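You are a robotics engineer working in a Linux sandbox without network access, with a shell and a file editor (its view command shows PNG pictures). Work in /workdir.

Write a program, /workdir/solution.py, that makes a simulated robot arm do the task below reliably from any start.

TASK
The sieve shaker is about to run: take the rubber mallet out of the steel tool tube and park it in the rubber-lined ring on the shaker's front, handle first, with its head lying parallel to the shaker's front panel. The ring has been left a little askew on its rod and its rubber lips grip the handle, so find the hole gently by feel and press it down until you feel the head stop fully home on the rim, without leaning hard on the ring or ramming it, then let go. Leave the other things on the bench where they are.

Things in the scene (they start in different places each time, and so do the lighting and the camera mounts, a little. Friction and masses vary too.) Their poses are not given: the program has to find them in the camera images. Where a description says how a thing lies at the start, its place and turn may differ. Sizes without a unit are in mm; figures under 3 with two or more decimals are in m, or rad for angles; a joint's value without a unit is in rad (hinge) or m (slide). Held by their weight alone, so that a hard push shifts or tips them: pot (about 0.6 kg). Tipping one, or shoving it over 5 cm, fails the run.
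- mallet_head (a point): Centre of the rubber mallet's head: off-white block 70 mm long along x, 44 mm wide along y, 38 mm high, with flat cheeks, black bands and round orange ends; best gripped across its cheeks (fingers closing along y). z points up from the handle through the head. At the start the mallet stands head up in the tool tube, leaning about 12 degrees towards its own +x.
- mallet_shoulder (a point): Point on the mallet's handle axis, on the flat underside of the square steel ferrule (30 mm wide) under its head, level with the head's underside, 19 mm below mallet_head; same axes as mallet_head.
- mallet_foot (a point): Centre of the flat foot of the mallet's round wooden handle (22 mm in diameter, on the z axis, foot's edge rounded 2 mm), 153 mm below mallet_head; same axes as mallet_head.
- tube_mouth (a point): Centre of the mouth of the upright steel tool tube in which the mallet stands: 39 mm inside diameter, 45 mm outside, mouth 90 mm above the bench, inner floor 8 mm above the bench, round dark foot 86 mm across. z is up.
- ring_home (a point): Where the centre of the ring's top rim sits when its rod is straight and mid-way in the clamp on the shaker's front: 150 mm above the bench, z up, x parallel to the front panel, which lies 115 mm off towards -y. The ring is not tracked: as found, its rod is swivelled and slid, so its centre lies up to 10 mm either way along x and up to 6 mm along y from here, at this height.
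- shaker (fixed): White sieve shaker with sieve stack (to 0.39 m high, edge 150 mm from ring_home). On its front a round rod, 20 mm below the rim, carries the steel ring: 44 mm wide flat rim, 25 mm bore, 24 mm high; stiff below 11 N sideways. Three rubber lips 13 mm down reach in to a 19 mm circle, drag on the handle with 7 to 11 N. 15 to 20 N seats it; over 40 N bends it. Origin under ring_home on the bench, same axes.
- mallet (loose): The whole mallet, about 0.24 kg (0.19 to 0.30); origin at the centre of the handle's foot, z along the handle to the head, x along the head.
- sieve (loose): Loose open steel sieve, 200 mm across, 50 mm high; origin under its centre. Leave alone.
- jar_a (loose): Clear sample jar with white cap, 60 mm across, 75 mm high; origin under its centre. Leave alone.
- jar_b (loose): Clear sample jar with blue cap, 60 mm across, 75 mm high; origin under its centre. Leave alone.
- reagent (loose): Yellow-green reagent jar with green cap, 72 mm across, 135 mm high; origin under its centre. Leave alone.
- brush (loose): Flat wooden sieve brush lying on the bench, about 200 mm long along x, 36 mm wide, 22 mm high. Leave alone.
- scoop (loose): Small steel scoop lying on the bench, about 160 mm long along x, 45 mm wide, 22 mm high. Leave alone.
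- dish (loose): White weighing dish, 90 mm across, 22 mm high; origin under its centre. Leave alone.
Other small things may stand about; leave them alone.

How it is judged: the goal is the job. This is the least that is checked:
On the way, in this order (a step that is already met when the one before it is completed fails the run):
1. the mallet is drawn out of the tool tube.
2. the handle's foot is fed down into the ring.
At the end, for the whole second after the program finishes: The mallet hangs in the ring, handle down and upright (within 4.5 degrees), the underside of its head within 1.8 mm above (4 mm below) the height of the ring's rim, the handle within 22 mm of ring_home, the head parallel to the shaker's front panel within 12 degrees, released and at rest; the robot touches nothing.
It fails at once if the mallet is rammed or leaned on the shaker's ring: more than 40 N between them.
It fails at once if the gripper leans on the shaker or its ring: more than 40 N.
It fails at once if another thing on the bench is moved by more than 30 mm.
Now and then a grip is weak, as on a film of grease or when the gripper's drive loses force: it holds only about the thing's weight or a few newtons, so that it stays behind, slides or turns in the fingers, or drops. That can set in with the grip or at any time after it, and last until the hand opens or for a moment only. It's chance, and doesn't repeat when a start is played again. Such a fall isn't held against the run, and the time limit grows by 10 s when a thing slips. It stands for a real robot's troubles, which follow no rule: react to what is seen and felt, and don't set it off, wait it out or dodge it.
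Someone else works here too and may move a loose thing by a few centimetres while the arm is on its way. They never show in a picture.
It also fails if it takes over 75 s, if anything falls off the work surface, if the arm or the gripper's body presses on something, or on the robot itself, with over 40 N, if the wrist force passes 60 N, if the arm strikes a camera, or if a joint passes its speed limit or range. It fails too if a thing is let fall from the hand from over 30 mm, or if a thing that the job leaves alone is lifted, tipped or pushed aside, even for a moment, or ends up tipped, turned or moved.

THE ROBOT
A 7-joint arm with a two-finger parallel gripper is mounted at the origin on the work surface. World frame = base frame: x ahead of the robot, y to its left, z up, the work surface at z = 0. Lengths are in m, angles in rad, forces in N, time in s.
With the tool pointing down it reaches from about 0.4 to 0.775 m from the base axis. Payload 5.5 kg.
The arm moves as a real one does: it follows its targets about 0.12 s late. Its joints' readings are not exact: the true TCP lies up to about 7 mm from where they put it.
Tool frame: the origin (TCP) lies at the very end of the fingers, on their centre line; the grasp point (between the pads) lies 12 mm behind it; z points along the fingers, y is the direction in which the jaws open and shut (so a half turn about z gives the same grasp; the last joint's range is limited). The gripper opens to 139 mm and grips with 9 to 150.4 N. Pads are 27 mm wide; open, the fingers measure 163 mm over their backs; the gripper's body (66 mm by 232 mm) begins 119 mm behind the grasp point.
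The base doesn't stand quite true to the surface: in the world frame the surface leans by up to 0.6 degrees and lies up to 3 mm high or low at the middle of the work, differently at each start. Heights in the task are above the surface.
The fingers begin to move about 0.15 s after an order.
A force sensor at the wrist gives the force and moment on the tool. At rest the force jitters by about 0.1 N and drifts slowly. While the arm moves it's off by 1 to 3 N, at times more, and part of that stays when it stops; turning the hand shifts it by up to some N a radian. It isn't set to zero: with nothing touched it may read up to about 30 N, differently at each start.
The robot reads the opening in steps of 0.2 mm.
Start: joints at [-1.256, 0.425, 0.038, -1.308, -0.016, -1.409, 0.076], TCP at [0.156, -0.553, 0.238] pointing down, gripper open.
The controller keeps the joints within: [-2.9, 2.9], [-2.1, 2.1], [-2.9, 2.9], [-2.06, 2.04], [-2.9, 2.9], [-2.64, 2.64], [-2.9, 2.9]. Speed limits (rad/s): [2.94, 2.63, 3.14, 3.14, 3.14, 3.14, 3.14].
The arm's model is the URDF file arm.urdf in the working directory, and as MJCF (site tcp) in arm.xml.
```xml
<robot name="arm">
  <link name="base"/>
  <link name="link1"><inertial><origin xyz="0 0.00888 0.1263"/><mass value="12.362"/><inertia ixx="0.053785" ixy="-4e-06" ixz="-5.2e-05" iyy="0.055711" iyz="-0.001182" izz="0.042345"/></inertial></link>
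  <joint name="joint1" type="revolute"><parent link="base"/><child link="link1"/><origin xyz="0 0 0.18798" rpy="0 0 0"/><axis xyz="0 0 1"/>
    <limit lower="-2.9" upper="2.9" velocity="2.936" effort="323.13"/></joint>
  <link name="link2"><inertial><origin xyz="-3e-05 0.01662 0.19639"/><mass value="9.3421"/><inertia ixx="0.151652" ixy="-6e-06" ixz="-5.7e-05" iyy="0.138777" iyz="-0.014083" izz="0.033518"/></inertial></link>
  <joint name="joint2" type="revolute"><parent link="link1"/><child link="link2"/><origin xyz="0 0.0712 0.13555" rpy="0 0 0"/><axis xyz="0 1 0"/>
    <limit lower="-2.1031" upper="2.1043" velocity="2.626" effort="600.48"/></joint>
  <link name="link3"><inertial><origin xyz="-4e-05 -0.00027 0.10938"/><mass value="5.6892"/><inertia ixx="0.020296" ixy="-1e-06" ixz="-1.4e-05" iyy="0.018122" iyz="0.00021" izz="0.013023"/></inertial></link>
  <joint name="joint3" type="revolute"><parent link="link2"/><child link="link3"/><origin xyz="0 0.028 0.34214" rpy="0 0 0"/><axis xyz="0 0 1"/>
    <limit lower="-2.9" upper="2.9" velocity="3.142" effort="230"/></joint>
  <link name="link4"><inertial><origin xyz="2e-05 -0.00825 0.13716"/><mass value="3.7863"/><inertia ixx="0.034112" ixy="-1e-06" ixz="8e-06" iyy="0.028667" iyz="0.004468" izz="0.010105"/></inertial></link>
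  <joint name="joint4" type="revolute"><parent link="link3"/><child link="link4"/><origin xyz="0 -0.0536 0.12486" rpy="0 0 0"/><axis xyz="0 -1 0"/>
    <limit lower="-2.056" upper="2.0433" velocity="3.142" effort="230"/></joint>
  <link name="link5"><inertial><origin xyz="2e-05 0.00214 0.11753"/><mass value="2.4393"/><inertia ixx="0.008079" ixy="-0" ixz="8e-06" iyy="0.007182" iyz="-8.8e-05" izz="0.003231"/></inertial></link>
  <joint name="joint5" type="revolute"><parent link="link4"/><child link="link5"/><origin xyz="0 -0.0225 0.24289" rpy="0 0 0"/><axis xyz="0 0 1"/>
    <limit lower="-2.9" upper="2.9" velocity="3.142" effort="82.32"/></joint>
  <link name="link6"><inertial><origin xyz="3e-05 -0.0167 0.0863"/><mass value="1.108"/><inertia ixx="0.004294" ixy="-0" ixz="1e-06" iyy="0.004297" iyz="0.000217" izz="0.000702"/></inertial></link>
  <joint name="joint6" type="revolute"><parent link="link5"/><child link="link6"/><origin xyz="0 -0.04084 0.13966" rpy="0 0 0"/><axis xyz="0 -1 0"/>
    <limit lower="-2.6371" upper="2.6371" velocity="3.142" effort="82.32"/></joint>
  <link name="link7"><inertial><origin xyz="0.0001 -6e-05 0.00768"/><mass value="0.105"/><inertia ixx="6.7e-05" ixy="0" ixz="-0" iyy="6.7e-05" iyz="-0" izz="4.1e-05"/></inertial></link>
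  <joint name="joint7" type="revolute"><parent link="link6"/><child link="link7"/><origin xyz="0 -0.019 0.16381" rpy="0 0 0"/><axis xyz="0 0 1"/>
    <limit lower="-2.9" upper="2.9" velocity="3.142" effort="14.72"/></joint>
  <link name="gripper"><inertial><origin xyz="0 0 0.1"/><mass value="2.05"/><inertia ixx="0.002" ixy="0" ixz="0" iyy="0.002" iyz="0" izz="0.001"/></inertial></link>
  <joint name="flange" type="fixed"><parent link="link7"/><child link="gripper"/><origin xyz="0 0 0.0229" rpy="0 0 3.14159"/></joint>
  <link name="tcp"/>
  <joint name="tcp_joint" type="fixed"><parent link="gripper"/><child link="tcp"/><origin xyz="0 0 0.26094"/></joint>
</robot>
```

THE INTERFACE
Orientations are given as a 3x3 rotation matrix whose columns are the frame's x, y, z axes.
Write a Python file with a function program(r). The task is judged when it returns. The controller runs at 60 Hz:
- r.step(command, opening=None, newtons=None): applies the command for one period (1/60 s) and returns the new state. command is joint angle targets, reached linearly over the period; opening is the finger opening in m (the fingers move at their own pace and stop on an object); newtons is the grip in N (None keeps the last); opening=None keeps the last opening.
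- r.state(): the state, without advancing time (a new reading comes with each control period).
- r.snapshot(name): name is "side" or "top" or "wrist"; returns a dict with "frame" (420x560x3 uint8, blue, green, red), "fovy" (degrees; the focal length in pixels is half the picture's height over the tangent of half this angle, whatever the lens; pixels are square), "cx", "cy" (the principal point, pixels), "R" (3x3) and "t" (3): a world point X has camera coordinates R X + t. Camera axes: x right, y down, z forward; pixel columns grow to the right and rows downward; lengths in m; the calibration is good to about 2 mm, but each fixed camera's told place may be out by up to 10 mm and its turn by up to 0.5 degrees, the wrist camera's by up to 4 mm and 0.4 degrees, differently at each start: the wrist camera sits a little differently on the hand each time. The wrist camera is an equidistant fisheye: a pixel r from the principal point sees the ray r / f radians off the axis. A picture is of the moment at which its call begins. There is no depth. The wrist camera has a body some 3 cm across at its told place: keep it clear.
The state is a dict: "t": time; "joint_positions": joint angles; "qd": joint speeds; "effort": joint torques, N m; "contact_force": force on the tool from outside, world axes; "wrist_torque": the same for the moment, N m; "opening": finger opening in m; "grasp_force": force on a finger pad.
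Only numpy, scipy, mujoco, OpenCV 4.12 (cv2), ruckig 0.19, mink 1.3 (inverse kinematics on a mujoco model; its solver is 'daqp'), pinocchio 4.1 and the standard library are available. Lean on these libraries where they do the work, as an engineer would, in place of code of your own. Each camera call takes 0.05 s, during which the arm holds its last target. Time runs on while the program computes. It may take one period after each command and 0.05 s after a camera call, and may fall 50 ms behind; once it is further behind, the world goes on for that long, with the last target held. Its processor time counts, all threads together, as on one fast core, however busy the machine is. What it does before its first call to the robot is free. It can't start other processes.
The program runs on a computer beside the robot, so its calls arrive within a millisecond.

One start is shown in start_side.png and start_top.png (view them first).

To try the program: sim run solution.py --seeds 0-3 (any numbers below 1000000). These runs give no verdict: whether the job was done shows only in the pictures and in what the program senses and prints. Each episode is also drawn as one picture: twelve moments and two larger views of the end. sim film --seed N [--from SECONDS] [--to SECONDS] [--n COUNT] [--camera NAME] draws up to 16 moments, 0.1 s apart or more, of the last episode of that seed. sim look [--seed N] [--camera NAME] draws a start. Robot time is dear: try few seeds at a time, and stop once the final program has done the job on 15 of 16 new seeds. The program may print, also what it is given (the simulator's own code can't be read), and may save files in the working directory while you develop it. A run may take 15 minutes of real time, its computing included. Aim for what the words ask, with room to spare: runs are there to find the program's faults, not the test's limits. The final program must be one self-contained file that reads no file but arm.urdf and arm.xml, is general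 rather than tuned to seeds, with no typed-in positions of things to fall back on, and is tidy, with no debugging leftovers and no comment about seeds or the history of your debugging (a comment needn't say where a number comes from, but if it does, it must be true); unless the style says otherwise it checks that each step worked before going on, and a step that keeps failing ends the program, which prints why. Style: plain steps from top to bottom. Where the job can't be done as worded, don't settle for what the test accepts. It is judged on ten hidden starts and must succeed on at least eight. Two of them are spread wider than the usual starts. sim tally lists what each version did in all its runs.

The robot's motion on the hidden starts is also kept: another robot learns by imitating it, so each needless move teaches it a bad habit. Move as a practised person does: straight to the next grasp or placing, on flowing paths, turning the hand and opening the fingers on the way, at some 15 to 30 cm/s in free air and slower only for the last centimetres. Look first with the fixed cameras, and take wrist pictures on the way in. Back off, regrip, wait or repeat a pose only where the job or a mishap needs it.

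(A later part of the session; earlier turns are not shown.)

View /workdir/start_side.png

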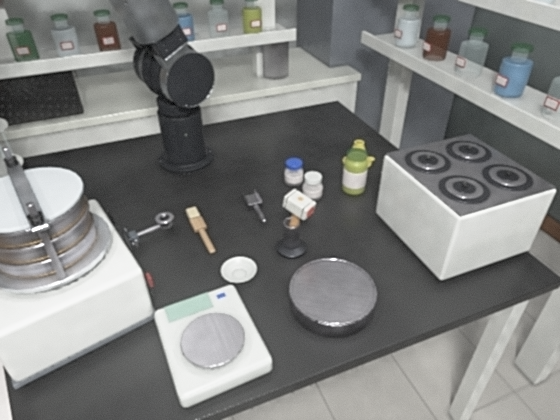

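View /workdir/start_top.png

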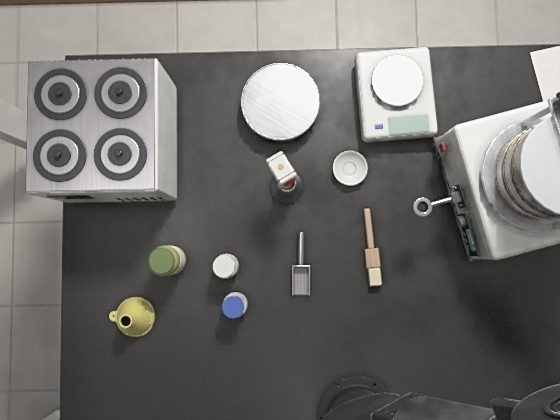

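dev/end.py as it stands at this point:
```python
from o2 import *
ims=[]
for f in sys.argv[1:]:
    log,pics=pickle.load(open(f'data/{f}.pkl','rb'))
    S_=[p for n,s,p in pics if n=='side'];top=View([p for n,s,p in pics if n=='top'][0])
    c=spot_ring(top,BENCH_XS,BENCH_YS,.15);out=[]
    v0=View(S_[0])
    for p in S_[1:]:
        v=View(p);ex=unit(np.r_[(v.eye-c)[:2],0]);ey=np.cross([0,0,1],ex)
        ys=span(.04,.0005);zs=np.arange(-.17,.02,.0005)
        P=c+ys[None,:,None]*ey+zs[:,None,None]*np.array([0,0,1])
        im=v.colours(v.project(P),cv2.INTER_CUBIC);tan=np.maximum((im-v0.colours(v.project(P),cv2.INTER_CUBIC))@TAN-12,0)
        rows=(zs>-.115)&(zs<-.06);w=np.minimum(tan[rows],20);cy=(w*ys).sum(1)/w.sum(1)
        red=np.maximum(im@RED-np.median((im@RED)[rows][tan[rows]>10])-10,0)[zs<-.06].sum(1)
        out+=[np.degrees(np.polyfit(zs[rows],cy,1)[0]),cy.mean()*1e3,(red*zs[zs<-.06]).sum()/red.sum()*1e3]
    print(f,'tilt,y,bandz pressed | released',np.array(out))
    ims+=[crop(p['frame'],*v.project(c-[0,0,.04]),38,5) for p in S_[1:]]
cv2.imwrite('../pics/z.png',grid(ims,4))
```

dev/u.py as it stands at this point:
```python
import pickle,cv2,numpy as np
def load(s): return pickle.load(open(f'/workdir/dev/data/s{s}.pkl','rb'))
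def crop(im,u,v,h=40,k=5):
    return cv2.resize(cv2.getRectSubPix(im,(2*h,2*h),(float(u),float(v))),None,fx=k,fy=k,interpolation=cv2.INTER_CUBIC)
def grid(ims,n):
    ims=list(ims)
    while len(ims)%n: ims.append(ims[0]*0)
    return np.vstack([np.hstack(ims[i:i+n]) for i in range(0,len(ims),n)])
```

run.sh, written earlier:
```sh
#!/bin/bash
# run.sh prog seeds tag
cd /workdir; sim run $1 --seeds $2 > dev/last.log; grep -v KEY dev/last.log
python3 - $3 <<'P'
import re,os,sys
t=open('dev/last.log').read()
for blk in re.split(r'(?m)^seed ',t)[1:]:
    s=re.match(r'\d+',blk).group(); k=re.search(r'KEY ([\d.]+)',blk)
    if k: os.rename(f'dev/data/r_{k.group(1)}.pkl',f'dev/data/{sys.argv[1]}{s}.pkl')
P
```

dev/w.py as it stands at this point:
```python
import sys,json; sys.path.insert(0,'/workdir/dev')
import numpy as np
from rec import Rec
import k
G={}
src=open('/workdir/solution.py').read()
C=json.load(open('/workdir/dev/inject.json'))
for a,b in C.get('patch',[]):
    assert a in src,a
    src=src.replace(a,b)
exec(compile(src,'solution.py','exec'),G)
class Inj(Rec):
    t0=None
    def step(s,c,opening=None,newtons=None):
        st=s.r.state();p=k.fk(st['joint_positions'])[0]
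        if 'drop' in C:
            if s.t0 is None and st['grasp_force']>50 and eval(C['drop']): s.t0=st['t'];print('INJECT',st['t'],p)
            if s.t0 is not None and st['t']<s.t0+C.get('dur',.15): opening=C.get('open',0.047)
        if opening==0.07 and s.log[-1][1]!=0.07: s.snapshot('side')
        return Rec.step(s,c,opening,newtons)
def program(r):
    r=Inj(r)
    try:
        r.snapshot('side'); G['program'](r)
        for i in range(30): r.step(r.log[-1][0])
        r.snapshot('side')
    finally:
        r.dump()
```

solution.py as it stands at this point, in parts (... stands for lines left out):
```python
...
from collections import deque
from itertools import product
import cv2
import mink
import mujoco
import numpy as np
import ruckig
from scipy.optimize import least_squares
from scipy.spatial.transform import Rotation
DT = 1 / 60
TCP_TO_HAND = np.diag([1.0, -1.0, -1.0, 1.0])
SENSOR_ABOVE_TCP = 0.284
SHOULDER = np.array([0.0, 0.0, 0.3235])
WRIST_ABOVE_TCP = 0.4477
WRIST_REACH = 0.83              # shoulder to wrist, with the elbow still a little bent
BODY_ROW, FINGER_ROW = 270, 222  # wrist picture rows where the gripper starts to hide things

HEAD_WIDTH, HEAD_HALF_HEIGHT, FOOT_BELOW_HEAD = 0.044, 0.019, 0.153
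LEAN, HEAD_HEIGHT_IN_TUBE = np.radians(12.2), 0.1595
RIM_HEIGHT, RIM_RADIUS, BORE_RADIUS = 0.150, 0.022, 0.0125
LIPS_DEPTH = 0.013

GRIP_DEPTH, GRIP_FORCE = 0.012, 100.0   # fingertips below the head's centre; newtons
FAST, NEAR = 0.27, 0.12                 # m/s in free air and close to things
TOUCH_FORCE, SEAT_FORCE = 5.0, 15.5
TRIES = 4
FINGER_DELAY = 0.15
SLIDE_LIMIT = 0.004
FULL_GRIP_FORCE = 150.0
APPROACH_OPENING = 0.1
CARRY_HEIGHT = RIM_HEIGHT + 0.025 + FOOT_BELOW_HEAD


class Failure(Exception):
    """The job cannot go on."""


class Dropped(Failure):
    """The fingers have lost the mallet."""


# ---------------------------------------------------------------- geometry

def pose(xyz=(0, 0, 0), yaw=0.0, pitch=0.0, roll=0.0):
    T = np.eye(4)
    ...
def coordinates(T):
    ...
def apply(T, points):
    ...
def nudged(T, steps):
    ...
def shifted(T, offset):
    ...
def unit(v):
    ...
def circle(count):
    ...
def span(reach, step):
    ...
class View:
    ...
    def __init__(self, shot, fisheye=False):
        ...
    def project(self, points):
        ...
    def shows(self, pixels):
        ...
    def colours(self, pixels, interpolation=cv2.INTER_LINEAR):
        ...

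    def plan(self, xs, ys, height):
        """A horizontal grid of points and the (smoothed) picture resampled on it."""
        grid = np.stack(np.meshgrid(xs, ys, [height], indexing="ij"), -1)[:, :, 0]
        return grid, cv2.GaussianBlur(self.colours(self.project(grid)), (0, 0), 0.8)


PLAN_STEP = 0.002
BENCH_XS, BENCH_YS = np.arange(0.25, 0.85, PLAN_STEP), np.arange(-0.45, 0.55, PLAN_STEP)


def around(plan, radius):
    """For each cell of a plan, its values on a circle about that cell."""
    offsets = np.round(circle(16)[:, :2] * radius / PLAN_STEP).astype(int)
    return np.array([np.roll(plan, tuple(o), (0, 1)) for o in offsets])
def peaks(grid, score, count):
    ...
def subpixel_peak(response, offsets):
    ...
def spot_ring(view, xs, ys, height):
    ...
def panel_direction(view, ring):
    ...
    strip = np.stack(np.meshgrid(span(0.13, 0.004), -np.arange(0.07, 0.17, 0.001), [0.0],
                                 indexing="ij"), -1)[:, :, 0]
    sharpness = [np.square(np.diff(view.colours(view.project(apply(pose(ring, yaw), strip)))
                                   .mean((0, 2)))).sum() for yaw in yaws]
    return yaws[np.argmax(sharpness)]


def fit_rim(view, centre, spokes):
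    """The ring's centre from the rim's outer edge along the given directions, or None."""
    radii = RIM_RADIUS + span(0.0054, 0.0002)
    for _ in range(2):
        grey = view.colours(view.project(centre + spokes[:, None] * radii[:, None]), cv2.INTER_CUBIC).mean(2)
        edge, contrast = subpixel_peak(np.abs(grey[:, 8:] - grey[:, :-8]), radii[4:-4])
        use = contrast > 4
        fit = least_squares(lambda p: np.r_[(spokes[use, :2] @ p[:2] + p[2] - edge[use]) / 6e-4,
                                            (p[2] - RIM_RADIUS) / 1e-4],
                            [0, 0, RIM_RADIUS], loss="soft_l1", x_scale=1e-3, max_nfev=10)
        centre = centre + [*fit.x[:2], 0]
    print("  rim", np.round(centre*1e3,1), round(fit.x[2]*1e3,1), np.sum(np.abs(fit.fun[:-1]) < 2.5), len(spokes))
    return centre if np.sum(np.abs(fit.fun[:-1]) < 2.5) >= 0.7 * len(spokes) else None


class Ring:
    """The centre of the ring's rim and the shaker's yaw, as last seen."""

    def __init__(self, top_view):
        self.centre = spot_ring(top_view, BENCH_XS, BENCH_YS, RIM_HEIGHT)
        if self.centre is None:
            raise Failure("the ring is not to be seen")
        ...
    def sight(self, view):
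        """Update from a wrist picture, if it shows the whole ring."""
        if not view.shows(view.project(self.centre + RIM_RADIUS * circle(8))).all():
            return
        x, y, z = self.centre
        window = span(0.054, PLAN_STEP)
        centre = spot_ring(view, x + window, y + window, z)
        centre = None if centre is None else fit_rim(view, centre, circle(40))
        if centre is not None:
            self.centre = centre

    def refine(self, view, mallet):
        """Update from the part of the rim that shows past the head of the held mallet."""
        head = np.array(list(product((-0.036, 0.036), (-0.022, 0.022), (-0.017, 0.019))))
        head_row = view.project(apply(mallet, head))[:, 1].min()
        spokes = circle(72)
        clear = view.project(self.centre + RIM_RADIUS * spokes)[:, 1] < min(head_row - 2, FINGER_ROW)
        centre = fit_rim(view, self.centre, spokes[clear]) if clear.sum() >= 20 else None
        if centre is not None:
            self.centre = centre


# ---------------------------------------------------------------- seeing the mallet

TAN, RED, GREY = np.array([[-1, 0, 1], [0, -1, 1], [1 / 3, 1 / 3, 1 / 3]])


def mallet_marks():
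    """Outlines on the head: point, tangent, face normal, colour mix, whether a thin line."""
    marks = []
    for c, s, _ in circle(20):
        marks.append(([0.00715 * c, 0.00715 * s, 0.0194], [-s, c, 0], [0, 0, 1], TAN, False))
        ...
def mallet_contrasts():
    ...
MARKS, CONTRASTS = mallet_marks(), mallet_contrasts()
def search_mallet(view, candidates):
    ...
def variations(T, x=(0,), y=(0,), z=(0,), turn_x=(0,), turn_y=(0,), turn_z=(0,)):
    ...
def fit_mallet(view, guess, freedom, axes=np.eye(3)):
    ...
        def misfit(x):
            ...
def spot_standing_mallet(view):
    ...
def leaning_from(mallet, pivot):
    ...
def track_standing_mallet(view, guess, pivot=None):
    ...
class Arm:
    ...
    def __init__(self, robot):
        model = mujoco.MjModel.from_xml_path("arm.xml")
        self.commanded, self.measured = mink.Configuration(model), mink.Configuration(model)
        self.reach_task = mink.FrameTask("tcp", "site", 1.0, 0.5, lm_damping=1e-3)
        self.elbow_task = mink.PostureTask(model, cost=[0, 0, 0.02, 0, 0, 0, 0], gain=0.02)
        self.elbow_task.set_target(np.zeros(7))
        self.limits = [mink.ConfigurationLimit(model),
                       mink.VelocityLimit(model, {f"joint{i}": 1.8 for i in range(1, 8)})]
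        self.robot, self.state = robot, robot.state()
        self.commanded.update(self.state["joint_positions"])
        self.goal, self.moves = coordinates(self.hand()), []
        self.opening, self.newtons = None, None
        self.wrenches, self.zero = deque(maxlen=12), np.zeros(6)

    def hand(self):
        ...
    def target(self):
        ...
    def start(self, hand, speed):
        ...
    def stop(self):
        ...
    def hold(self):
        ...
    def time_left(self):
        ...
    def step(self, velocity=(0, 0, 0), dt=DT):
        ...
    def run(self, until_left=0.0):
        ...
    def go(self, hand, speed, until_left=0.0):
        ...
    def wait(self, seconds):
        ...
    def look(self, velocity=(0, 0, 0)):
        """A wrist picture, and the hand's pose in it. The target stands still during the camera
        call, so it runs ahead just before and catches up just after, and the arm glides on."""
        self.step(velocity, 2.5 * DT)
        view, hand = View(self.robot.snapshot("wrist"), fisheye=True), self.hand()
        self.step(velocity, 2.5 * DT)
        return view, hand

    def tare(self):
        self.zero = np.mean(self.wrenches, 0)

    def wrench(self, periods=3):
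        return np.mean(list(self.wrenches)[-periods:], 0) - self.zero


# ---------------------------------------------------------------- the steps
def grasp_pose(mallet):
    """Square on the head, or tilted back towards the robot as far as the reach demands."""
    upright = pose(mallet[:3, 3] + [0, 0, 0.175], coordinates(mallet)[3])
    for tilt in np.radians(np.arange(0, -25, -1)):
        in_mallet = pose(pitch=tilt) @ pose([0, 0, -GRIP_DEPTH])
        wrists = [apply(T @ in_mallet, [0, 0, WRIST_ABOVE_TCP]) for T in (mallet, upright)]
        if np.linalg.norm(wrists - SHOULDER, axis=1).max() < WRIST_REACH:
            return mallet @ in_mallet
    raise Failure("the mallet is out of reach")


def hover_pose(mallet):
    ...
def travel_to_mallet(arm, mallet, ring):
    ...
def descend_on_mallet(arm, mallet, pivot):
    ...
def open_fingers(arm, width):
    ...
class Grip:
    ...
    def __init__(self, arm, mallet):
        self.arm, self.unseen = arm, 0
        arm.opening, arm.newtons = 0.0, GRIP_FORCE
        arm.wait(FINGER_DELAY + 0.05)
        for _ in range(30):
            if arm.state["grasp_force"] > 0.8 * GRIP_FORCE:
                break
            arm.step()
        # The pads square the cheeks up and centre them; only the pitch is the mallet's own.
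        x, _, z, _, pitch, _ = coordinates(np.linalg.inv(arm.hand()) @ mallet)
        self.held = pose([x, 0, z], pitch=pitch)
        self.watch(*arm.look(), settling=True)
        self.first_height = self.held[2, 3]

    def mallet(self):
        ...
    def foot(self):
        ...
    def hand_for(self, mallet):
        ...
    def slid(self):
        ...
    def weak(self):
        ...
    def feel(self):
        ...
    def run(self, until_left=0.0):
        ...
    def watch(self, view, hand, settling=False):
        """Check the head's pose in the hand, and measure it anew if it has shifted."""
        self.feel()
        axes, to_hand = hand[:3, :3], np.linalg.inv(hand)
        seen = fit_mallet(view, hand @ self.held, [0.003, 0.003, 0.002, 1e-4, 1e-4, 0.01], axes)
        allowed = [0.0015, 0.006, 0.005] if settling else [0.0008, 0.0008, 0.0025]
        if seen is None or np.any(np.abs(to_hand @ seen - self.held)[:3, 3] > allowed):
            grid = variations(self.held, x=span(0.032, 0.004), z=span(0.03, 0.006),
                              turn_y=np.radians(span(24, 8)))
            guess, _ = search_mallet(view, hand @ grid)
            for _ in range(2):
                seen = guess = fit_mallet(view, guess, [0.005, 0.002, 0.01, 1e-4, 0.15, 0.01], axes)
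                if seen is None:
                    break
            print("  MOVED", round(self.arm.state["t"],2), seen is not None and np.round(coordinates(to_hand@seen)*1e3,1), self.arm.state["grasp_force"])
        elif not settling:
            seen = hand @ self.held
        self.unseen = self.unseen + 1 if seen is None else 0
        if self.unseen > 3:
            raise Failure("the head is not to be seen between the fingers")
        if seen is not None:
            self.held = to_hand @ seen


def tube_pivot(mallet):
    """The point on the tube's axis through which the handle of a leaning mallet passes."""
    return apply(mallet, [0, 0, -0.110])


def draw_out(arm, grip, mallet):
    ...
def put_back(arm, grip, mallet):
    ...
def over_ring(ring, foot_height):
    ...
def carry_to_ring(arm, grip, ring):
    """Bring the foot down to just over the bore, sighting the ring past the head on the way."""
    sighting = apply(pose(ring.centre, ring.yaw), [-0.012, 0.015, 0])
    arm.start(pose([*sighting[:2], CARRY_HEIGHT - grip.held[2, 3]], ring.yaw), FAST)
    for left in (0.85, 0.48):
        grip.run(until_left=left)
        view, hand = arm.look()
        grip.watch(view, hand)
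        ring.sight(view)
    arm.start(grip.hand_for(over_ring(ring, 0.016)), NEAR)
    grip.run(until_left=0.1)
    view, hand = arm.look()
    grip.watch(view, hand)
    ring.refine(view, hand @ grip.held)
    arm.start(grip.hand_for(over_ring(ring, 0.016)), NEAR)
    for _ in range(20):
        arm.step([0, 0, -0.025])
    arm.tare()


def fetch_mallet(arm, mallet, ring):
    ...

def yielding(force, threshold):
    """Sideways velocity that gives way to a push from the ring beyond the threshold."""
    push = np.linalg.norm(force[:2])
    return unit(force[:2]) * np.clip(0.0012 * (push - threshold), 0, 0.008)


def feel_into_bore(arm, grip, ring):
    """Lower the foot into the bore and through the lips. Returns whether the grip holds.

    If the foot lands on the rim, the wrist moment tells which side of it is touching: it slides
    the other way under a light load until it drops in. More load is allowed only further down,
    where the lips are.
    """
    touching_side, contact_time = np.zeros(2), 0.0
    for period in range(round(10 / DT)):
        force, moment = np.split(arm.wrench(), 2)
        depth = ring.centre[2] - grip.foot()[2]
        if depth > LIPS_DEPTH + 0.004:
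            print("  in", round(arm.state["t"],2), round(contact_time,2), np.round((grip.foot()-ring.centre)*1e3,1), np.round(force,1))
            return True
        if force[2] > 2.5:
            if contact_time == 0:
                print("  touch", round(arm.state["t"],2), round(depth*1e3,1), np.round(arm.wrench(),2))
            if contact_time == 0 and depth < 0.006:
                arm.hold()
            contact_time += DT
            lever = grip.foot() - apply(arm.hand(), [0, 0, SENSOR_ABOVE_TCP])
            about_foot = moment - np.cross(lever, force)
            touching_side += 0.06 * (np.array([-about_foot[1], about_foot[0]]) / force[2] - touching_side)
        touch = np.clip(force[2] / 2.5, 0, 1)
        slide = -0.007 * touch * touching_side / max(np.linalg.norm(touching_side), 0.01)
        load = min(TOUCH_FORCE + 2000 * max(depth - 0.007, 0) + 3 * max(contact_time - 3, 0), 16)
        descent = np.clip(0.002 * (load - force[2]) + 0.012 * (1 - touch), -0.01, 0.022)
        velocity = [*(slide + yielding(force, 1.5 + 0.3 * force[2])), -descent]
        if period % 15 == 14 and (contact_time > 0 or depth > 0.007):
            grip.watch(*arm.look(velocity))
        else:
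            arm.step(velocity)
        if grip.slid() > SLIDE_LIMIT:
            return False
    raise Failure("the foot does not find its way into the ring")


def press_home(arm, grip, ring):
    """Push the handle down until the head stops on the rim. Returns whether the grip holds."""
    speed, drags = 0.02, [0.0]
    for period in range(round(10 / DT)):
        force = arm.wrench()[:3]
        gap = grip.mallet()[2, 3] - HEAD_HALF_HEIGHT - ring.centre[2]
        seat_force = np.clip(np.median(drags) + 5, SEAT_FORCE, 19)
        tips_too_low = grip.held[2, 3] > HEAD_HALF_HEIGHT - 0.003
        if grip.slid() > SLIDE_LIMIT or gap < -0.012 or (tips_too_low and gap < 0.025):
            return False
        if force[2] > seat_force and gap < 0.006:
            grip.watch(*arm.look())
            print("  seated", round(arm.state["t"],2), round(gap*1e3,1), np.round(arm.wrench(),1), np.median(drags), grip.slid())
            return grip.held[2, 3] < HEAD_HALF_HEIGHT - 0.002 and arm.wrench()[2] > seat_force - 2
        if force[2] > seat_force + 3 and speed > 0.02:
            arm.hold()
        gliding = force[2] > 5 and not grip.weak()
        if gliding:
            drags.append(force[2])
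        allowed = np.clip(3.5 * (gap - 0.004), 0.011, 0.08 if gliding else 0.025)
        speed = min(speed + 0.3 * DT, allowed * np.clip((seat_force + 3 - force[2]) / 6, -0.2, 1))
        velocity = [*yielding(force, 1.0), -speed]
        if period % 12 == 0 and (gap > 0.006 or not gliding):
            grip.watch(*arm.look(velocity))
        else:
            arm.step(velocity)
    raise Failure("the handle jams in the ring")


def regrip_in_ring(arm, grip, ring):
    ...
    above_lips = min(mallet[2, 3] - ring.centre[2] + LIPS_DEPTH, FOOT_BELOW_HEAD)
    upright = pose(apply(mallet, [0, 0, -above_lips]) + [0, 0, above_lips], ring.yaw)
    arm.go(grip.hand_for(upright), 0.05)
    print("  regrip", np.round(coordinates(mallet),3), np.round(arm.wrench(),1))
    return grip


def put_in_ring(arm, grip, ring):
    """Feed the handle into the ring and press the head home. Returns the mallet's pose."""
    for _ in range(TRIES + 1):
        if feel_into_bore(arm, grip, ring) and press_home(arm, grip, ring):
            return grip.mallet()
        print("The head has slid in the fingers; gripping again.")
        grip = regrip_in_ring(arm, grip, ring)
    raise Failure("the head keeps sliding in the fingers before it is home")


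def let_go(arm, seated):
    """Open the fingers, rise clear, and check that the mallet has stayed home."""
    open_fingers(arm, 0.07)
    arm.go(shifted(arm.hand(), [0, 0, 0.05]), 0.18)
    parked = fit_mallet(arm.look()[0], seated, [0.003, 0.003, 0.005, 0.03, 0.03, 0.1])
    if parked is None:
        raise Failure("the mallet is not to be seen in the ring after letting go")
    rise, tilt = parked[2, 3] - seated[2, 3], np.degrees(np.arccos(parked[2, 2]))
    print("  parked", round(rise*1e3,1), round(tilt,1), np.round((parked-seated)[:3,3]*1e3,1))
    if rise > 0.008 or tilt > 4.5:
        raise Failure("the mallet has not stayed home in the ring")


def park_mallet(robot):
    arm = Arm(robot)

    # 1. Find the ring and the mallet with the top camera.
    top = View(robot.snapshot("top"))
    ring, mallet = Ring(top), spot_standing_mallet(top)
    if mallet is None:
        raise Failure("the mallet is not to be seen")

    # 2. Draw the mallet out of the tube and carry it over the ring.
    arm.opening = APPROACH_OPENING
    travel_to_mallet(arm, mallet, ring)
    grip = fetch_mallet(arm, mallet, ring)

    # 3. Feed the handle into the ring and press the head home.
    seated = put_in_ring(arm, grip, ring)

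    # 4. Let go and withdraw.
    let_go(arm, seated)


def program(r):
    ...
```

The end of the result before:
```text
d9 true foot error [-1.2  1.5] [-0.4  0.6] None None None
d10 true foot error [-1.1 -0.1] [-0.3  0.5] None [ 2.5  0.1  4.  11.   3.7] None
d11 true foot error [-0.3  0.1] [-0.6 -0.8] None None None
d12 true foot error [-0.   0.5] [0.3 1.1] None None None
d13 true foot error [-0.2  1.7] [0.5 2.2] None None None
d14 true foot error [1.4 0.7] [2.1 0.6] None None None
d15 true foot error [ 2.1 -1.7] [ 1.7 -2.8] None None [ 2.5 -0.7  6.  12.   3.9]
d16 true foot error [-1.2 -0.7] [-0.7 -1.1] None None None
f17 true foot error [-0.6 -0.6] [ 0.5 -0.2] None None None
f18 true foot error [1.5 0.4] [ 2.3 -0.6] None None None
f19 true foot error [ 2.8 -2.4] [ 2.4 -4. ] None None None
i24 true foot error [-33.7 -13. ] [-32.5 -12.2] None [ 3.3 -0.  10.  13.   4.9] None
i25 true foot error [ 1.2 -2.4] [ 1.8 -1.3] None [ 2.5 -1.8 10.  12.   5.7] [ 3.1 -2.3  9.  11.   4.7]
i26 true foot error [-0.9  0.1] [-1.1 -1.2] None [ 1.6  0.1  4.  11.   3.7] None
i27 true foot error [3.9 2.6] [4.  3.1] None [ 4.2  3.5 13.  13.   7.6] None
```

```bash
cd /workdir; python3 - <<'E'
s=open('solution.py').read()
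# shared circle fit
a=s.index("def fit_rim");b=s.index("class Ring:")
s=s[:a]+'''def fit_circle(view, centre, radius, spokes, edge_strength):
    """Centre of a level circle whose edge is seen along the given directions, or None.

    edge_strength rates the change in colour from just inside the edge to just outside.
    """
    if len(spokes) < 12:
        return None
    radii = radius + span(0.0055, 0.00025)
    for _ in range(2):
        colours = view.colours(view.project(centre + spokes[:, None] * radii[:, None]), cv2.INTER_CUBIC)
        edge, strength = subpixel_peak(edge_strength(colours[:, :-8] - colours[:, 8:]), radii[4:-4])
        use = strength > 4
        fit = least_squares(lambda p: np.r_[(spokes[use, :2] @ p + radius - edge[use]) / 6e-4, p / 0.004],
                            [0, 0], loss="soft_l1", x_scale=1e-3, max_nfev=10)
        centre = centre + [*fit.x, 0]
    print("  circle", radius, np.round(centre*1e3,1), np.sum(np.abs(fit.fun[:-2]) < 2.5), len(spokes), np.round(np.median(strength)))
    return centre if np.sum(np.abs(fit.fun[:-2]) < 2.5) >= 0.7 * len(spokes) else None


def fit_rim(view, centre, spokes):
    return fit_circle(view, centre, RIM_RADIUS, spokes, lambda change: np.abs(change @ GREY))


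def spokes_past_head(view, mallet, centre, radius):
    """The directions in which a circle below the held mallet's head shows past its outer end."""
    spokes = circle(72)
    head_row = view.project(apply(mallet, [[0.036, 0, -0.016], [0.036, 0, 0.016]]))[:, 1].min()
    return spokes[view.project(centre + radius * spokes)[:, 1] < min(head_row - 2, FINGER_ROW)]


'''+s[b:]
a=s.index("        head = np.array(list(product((-0.036");b=s.index("        if centre is not None:",a)
s=s[:a]+"        centre = fit_rim(view, self.centre, spokes_past_head(view, mallet, self.centre, RIM_RADIUS))\n"+s[b:]
t="TAN, RED, GREY = np.array([[-1, 0, 1], [0, -1, 1], [1 / 3, 1 / 3, 1 / 3]])\n"
s=s.replace(t+"\n\n","\n").replace("PLAN_STEP = 0.002\n",t+"PLAN_STEP = 0.002\n")
s=s.replace("np.arange(0, -25, -1)","np.arange(6, -25, -1)")
s=s.replace("self.arm, self.unseen = arm, 0","self.arm, self.unseen, self.feet = arm, 0, []")
s=s.replace('''            print("  MOVED"''','''            self.feet.clear()
            print("  MOVED"''')
s=s.replace('''def tube_pivot(mallet):''','''    def sight_foot(self, view, hand):
        """Correct the handle's direction by the foot's edge, if that shows past the head."""
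        mallet = hand @ self.held
        foot = apply(mallet, [0, 0, FOOT_ROUNDING - FOOT_BELOW_HEAD])
        spokes = spokes_past_head(view, mallet, foot, HANDLE_RADIUS)
        seen = fit_circle(view, foot, HANDLE_RADIUS, spokes, lambda change: change @ TAN)
        if seen is not None:
            print("  foot", np.round((seen-foot)*1e3,1))
            self.feet.append(apply(np.linalg.inv(hand), seen))
            self.held = leaning_from(self.held, np.median(self.feet, 0))


def tube_pivot(mallet):''').replace("            self.held = to_hand @ seen\n\n\n    def","            self.held = to_hand @ seen\n\n    def")
s=s.replace("LIPS_DEPTH = 0.013\n","LIPS_DEPTH = 0.013\nHANDLE_RADIUS, FOOT_ROUNDING = 0.011, 0.002\n")
s=s.replace('''    arm.start(pose([*sighting[:2], CARRY_HEIGHT - grip.held[2, 3]], ring.yaw), FAST)
''','''    pitch = max(-coordinates(grip.held)[4], 0)  # a hand tilted the other way would hide the ring
    arm.start(pose([*sighting[:2], CARRY_HEIGHT - grip.held[2, 3]], ring.yaw, pitch), FAST)
''')
s=s.replace('''        grip.watch(view, hand)
        ring.sight(view)''','''        grip.watch(view, hand)
        grip.sight_foot(view, hand)
        ring.sight(view)''').replace('''    grip.watch(view, hand)
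    ring.refine''','''    grip.watch(view, hand)
    grip.sight_foot(view, hand)
    ring.refine''')
s=s.replace("deque(maxlen=12)","deque(maxlen=26)")
s=s.replace('''    def tare(self):
        self.zero = np.mean(self.wrenches, 0)
''','''    def tare(self, periods=8, ago=0):
        """Zero the wrist sensor on its readings over some periods, ending some periods ago."""
        self.zero = np.mean(list(self.wrenches)[::-1][ago:ago + periods], 0)
''')
a=s.index("def feel_into_bore");b=s.index("def press_home")
s=s[:a]+'''def away_from_touch(arm, grip):
    """Bearing from the side of the foot that rests on the rim towards the foot's middle."""
    force, moment = np.split(arm.wrench(periods=12), 2)
    lever = grip.foot() - apply(arm.hand(), [0, 0, SENSOR_ABOVE_TCP])
    about_foot = moment - np.cross(lever, force)
    return np.arctan2(-about_foot[0], about_foot[1])


def search_path(bearing):
    """Sideways velocities, one per period: straight out along the bearing, then a spiral."""
    speed, first_radius, last_radius, pitch = 0.012, 0.0045, 0.009, 0.003
    radius = 0.0
    while radius < last_radius:
        outward = np.array([np.cos(bearing), np.sin(bearing)])
        if radius < first_radius:
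            radial, turning = speed, 0.0
        else:
            turning = speed / radius
            radial = pitch * turning / (2 * np.pi)
        yield radial * outward + turning * radius * np.array([-outward[1], outward[0]])
        radius, bearing = radius + radial * DT, bearing + turning * DT


def feel_into_bore(arm, grip, ring):
    """Lower the foot into the bore and through the lips. Returns whether the grip holds.

    If the foot lands on the rim, the wrist moment tells which side of it is touching: it slides
    the other way under a light load, and circles there if that is not enough, until it drops in.
    More load is allowed only further down, where the lips are.
    """
    touching, search = 0, None
    for period in range(round(15 / DT)):
        force = arm.wrench()[:3]
        depth = ring.centre[2] - grip.foot()[2]
        if np.linalg.norm(grip.foot()[:2] - ring.centre[:2]) > 0.016:
            break
        if depth > LIPS_DEPTH + 0.004:
            print("  in", round(arm.state["t"],2), touching, np.round((grip.foot()-ring.centre)*1e3,1), np.round(force,1))
            return True
        in_contact, on_rim = force[2] > 2, depth < 0.0065 or touching > 90
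        if in_contact and touching == 0 and on_rim:
            arm.tare(periods=18, ago=8)
            arm.hold()
        if in_contact and touching == 0:
            print("  touch", round(arm.state["t"],2), round(depth*1e3,1), np.round(arm.wrench(),2))
        touching += in_contact
        sideways = yielding(force, 1.5 + 0.7 * force[2] * on_rim)
        if in_contact and on_rim and touching > 14 and not sideways.any():
            if not search: print("  bearing", np.degrees(away_from_touch(arm, grip)).round())
            search = search or search_path(away_from_touch(arm, grip))
            sideways = next(search, None)
            if sideways is None:
                break
        load = min(TOUCH_FORCE + 2000 * max(depth - 0.0065, 0), 16)
        descent = np.clip(0.002 * (load - force[2]) + 0.014 * np.clip(1 - force[2] / 2, 0, 1), -0.01, 0.022)
        if period % 15 == 14 and (search or depth > 0.007):
            grip.watch(*arm.look([*sideways, -descent]))
        else:
            arm.step([*sideways, -descent])
        if grip.slid() > SLIDE_LIMIT:
            return False
    raise Missed("the foot does not find its way into the ring")


'''+s[b:]
s=s.replace("TOUCH_FORCE, SEAT_FORCE = 5.0,","TOUCH_FORCE, SEAT_FORCE = 4.5,")
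s=s.replace('''class Dropped(Failure):''','''class Missed(Failure):
    """The foot has not found the bore."""


class Dropped(Failure):''')
a=s.index("def put_in_ring");b=s.index("def let_go")
s=s[:a]+'''def put_in_ring(arm, grip, ring):
    """Feed the handle into the ring and press the head home. Returns the grip."""
    for _ in range(TRIES + 1):
        try:
            if feel_into_bore(arm, grip, ring) and press_home(arm, grip, ring):
                return grip
            print("The head has slid in the fingers; gripping again.")
            grip = regrip_in_ring(arm, grip, ring)
        except Missed:
            print("The foot has not found the bore; looking again.")
            arm.hold()
            arm.go(shifted(arm.hand(), [0, 0, 0.035]), NEAR, until_left=0.2)
            arm.go(grip.hand_for(over_ring(ring, 0.025) @ pose([-0.03, 0.04, 0])), NEAR)
            carry_to_ring(arm, grip, ring)
    raise Failure("the mallet does not go home in the ring")


'''+s[b:]
s=s.replace('''def let_go(arm, seated):
    """Open the fingers, rise clear, and check that the mallet has stayed home."""
''','''def let_go(arm, grip):
    """Ease off the load, open the fingers, rise clear, and check that the mallet stays home."""
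    for _ in range(20):
        force = arm.wrench()[:3]
        arm.step([*yielding(force, 1.0), 0.0007 * (force[2] - 4)])
    seated = grip.mallet()
    print("  eased", np.round(arm.wrench(),1))
''').replace("seated = put_in_ring","grip = put_in_ring").replace("let_go(arm, seated)","let_go(arm, grip)")
open('solution.py','w').write(s)
s=open('dev/w.py').read()
s=s.replace("        r.snapshot('side')\n    finally","""        r.snapshot('side')
        if C.get('close'):
            a=G['Arm'](r);h=a.hand();P=G['pose'];y=G['coordinates'](h)[3];c=h[:3,3].copy()
            a.go(P(c+[0,.10,.02],y+1.57,0.3),.3,.3);a.go(P([c[0],c[1]+.03,.165],y+1.57,1.22),.3);a.wait(.3);r.snapshot('wrist')
    finally""")
open('dev/w.py','w').write(s)
E
echo '{"close":1}' > dev/inject.json; F='grep -v -e drawn -e track -e mallet.\[ -e top.\['; dev/run.sh dev/w.py 24-28 j | $F; cd dev;  python3 end.py j2{4..8}; python3 - <<'E'
from u import *
ims=[]
for s in range(24,29):
    log,pics=pickle.load(open(f'data/j{s}.pkl','rb'))
    w=[p['frame'] for n,s,p in pics if n=='wrist']
    ims+=[crop(w[7],298,195,40,6),crop(w[8],298,195,40,6),crop(w[-1],298,235,120,2),crop(w[-1],298,225,40,6)]
cv2.imwrite('../pics/z2.png',grid(ims,4))
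E
```

View /workdir/pics/z2.png

```text
seed 24: ran (19.21 s, 0.11 s of it while the program computed)
  peaks (forces smoothed over 0.04 s; joint_speed as a share of its limit): {'wrist_N': 19.05, 'joint_speed': 0.38}
  printed:
      circle 0.022 [ 525.3 -199.3  150. ] 40 40 96.0
      circle 0.011 [524.5  -5.3 177.9] 40 41 12.0
      foot [ 3.  -0.4  0. ]
      circle 0.022 [ 525.5 -193.3  149.2] 40 40 69.0
      circle 0.011 [ 519.8 -104.   178.7] 36 46 14.0
      foot [-0.2 -0.2  0. ]
      circle 0.022 [ 525.3 -194.   149.2] 40 40 76.0
      circle 0.011 [ 523.2 -191.8  169.5] 43 45 15.0
      foot [ 0.  -0.2  0. ]
      circle 0.022 [ 523.9 -194.8  149.2] 51 51 78.0
      touch 9.71 14.6 [ 0.13 -0.2   2.83  0.08  0.07 -0.01]
      in 9.84 8 [  0.1  -0.2 -17.3] [0.2 0.3 7.1]
      seated 12.53 -5.1 [-0.1  4.7 18.3  1.1  0.7 -0.2] 9.3583184933808 3.781224304952313e-05
      eased [ 0.5 -1.1 17.1 -0.6  0.6  0.1]
      parked 2.3 0.3 [-0.5  0.4  2.3]
    The mallet is parked in the ring.
seed 25: ran (19.28 s, 0.12 s of it while the program computed)
  peaks (forces smoothed over 0.04 s; joint_speed as a share of its limit): {'wrist_N': 19.03, 'joint_speed': 0.5}
  printed:
      circle 0.022 [ 526.5 -211.6  150. ] 40 40 101.0
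      circle 0.011 [571.7 -31.3 179.4] 27 41 20.0
      circle 0.022 [ 523.2 -208.8  151. ] 39 40 81.0
      circle 0.011 [ 539.8 -123.8  179.3] 37 40 20.0
      foot [ 1.4 -2.5  0. ]
      circle 0.022 [ 522.7 -210.   151. ] 39 40 73.0
      circle 0.011 [ 520.8 -208.2  174. ] 33 42 17.0
      foot [-0.  -0.3  0. ]
      circle 0.022 [ 521.9 -210.9  151. ] 45 48 65.0
      touch 9.83 13.3 [-0.24  0.1   2.78  0.09  0.2  -0.01]
      in 10.05 13 [  0.1  -0.1 -17.2] [-0.4  1.  10.7]
      seated 12.58 -2.2 [-1.7  4.8 18.3  1.1  1.  -0.1] 10.212547886532665 1.799862082974002e-05
      eased [ 0.7  0.3 17.5 -0.2  0.3  0. ]
      parked 3.4 0.8 [0.  0.1 3.4]
    The mallet is parked in the ring.
seed 26: ran (19.43 s, 0.13 s of it while the program computed)
  peaks (forces smoothed over 0.04 s; joint_speed as a share of its limit): {'wrist_N': 17.57, 'joint_speed': 0.46}
  printed:
      circle 0.022 [ 544.  -213.3  150. ] 24 40 43.0
      circle 0.011 [558.6 -26.6 179.5] 29 31 13.0
      foot [0.8 0.2 0. ]
      circle 0.022 [ 538.4 -217.1  147.2] 25 40 70.0
      circle 0.011 [ 532.7 -121.1  179.5] 18 33 11.0
      circle 0.022 [ 538.6 -218.2  147.2] 28 40 63.0
      circle 0.011 [ 535.3 -214.4  165.3] 30 33 6.0
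      foot [0.6 0.1 0. ]
      circle 0.022 [ 539.3 -216.6  147.2] 40 43 68.0
      touch 10.08 8.4 [ 0.    0.02  2.19  0.11  0.05 -0.01]
      in 10.6 23 [  0.2   0.  -17.4] [0.3 0.4 4.9]
      seated 12.75 0.8 [-0.5  4.6 17.7  1.1  0.5 -0.1] 8.88913362044958 8.552338731315778e-06
      eased [ 0.3  0.1 17.2 -0.2  0.3 -0. ]
      parked 2.7 1.2 [-0.1  1.5  2.7]
    The mallet is parked in the ring.
seed 27: ran (18.59 s, 0.11 s of it while the program computed)
  peaks (forces smoothed over 0.04 s; joint_speed as a share of its limit): {'wrist_N': 19.07, 'joint_speed': 0.33}
  printed:
      circle 0.022 [ 549.8 -211.   150. ] 40 40 111.0
      circle 0.011 [523.7 -18.9 178.4] 30 41 17.0
      foot [3.7 3.2 0. ]
      circle 0.022 [ 550.4 -208.2  150. ] 40 40 82.0
      circle 0.011 [ 535.  -117.9  178.5] 44 45 22.0
      foot [ 0.4 -0.7  0. ]
      circle 0.022 [ 550.8 -208.7  150. ] 39 40 79.0
      circle 0.011 [ 548.6 -205.7  169.7] 36 45 18.0
      foot [-0.1 -0.1  0. ]
      circle 0.022 [ 550.8 -209.2  150. ] 49 51 74.0
      touch 9.18 14.0 [-0.4   0.17  3.07  0.16  0.22 -0.01]
      in 9.34 10 [  0.   -0.2 -17.2] [-0.6  1.   9.3]
      seated 11.89 -3.4 [-1.   5.2 18.3  1.1  0.9 -0.2] 9.055972247370057 4.2402816583325675e-05
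      eased [-0.1 -1.3 17.3 -0.6  0.6  0.1]
      parked 2.2 0.5 [0.3 0.8 2.2]
    The mallet is parked in the ring.
seed 28: ran (30.52 s, 0.07 s of it while the program computed)
  peaks (forces smoothed over 0.04 s; joint_speed as a share of its limit): {'wrist_N': 19.84, 'joint_speed': 0.34}
  printed:
      circle 0.022 [ 583.6 -144.6  150. ] 39 40 99.0
      circle 0.022 [ 580.9 -140.2  152.3] 39 40 79.0
      circle 0.022 [ 581.4 -141.4  152.3] 40 40 68.0
      circle 0.022 [ 581.  -142.6  152.3] 24 24 87.0
      touch 9.41 -0.7 [ 0.05  1.09  2.89  0.42 -0.09  0.02]
      bearing -153.0
    The foot has not found the bore; looking again.
      circle 0.022 [ 581.4 -142.1  152.3] 33 40 70.0
      circle 0.022 [ 581.4 -142.1  152.3] 33 40 72.0
      circle 0.022 [ 581.  -142.4  152.3] 23 23 85.0
      touch 19.68 -0.3 [-0.14  0.68  3.39  0.33 -0.06  0.01]
      bearing 127.0
      in 21.38 49 [ -2.2   3.1 -17.3] [-1.3 -0.4  8.7]
      seated 23.82 -1.5 [-0.5  4.2 18.8  0.8  0.  -0. ] 10.95626102522565 -1.942890293094024e-16
      eased [ 0.6 -0.9 16.9 -0.6 -0.2 -0. ]
      parked 2.9 2.1 [ 1.2 -2.5  2.9]
    The mallet is parked in the ring.
5 run
j24 tilt,y,bandz pressed | released [   0.8  -21.3 -124.6    1.2  -22.4 -122. ]
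j25 tilt,y,bandz pressed | released [  -0.1    8.9 -109.8   -0.2    8.7 -106.8]
j26 tilt,y,bandz pressed | released [   0.1  -10.8 -129.4    2.7  -13.3 -126.9]
j27 tilt,y,bandz pressed | released [ -0.3  10.2 -98.6   1.4   7.3 -94.3]
j28 tilt,y,bandz pressed | released [   0.7   -3.3 -110.1   -1.3   -1.4 -106.6]
```

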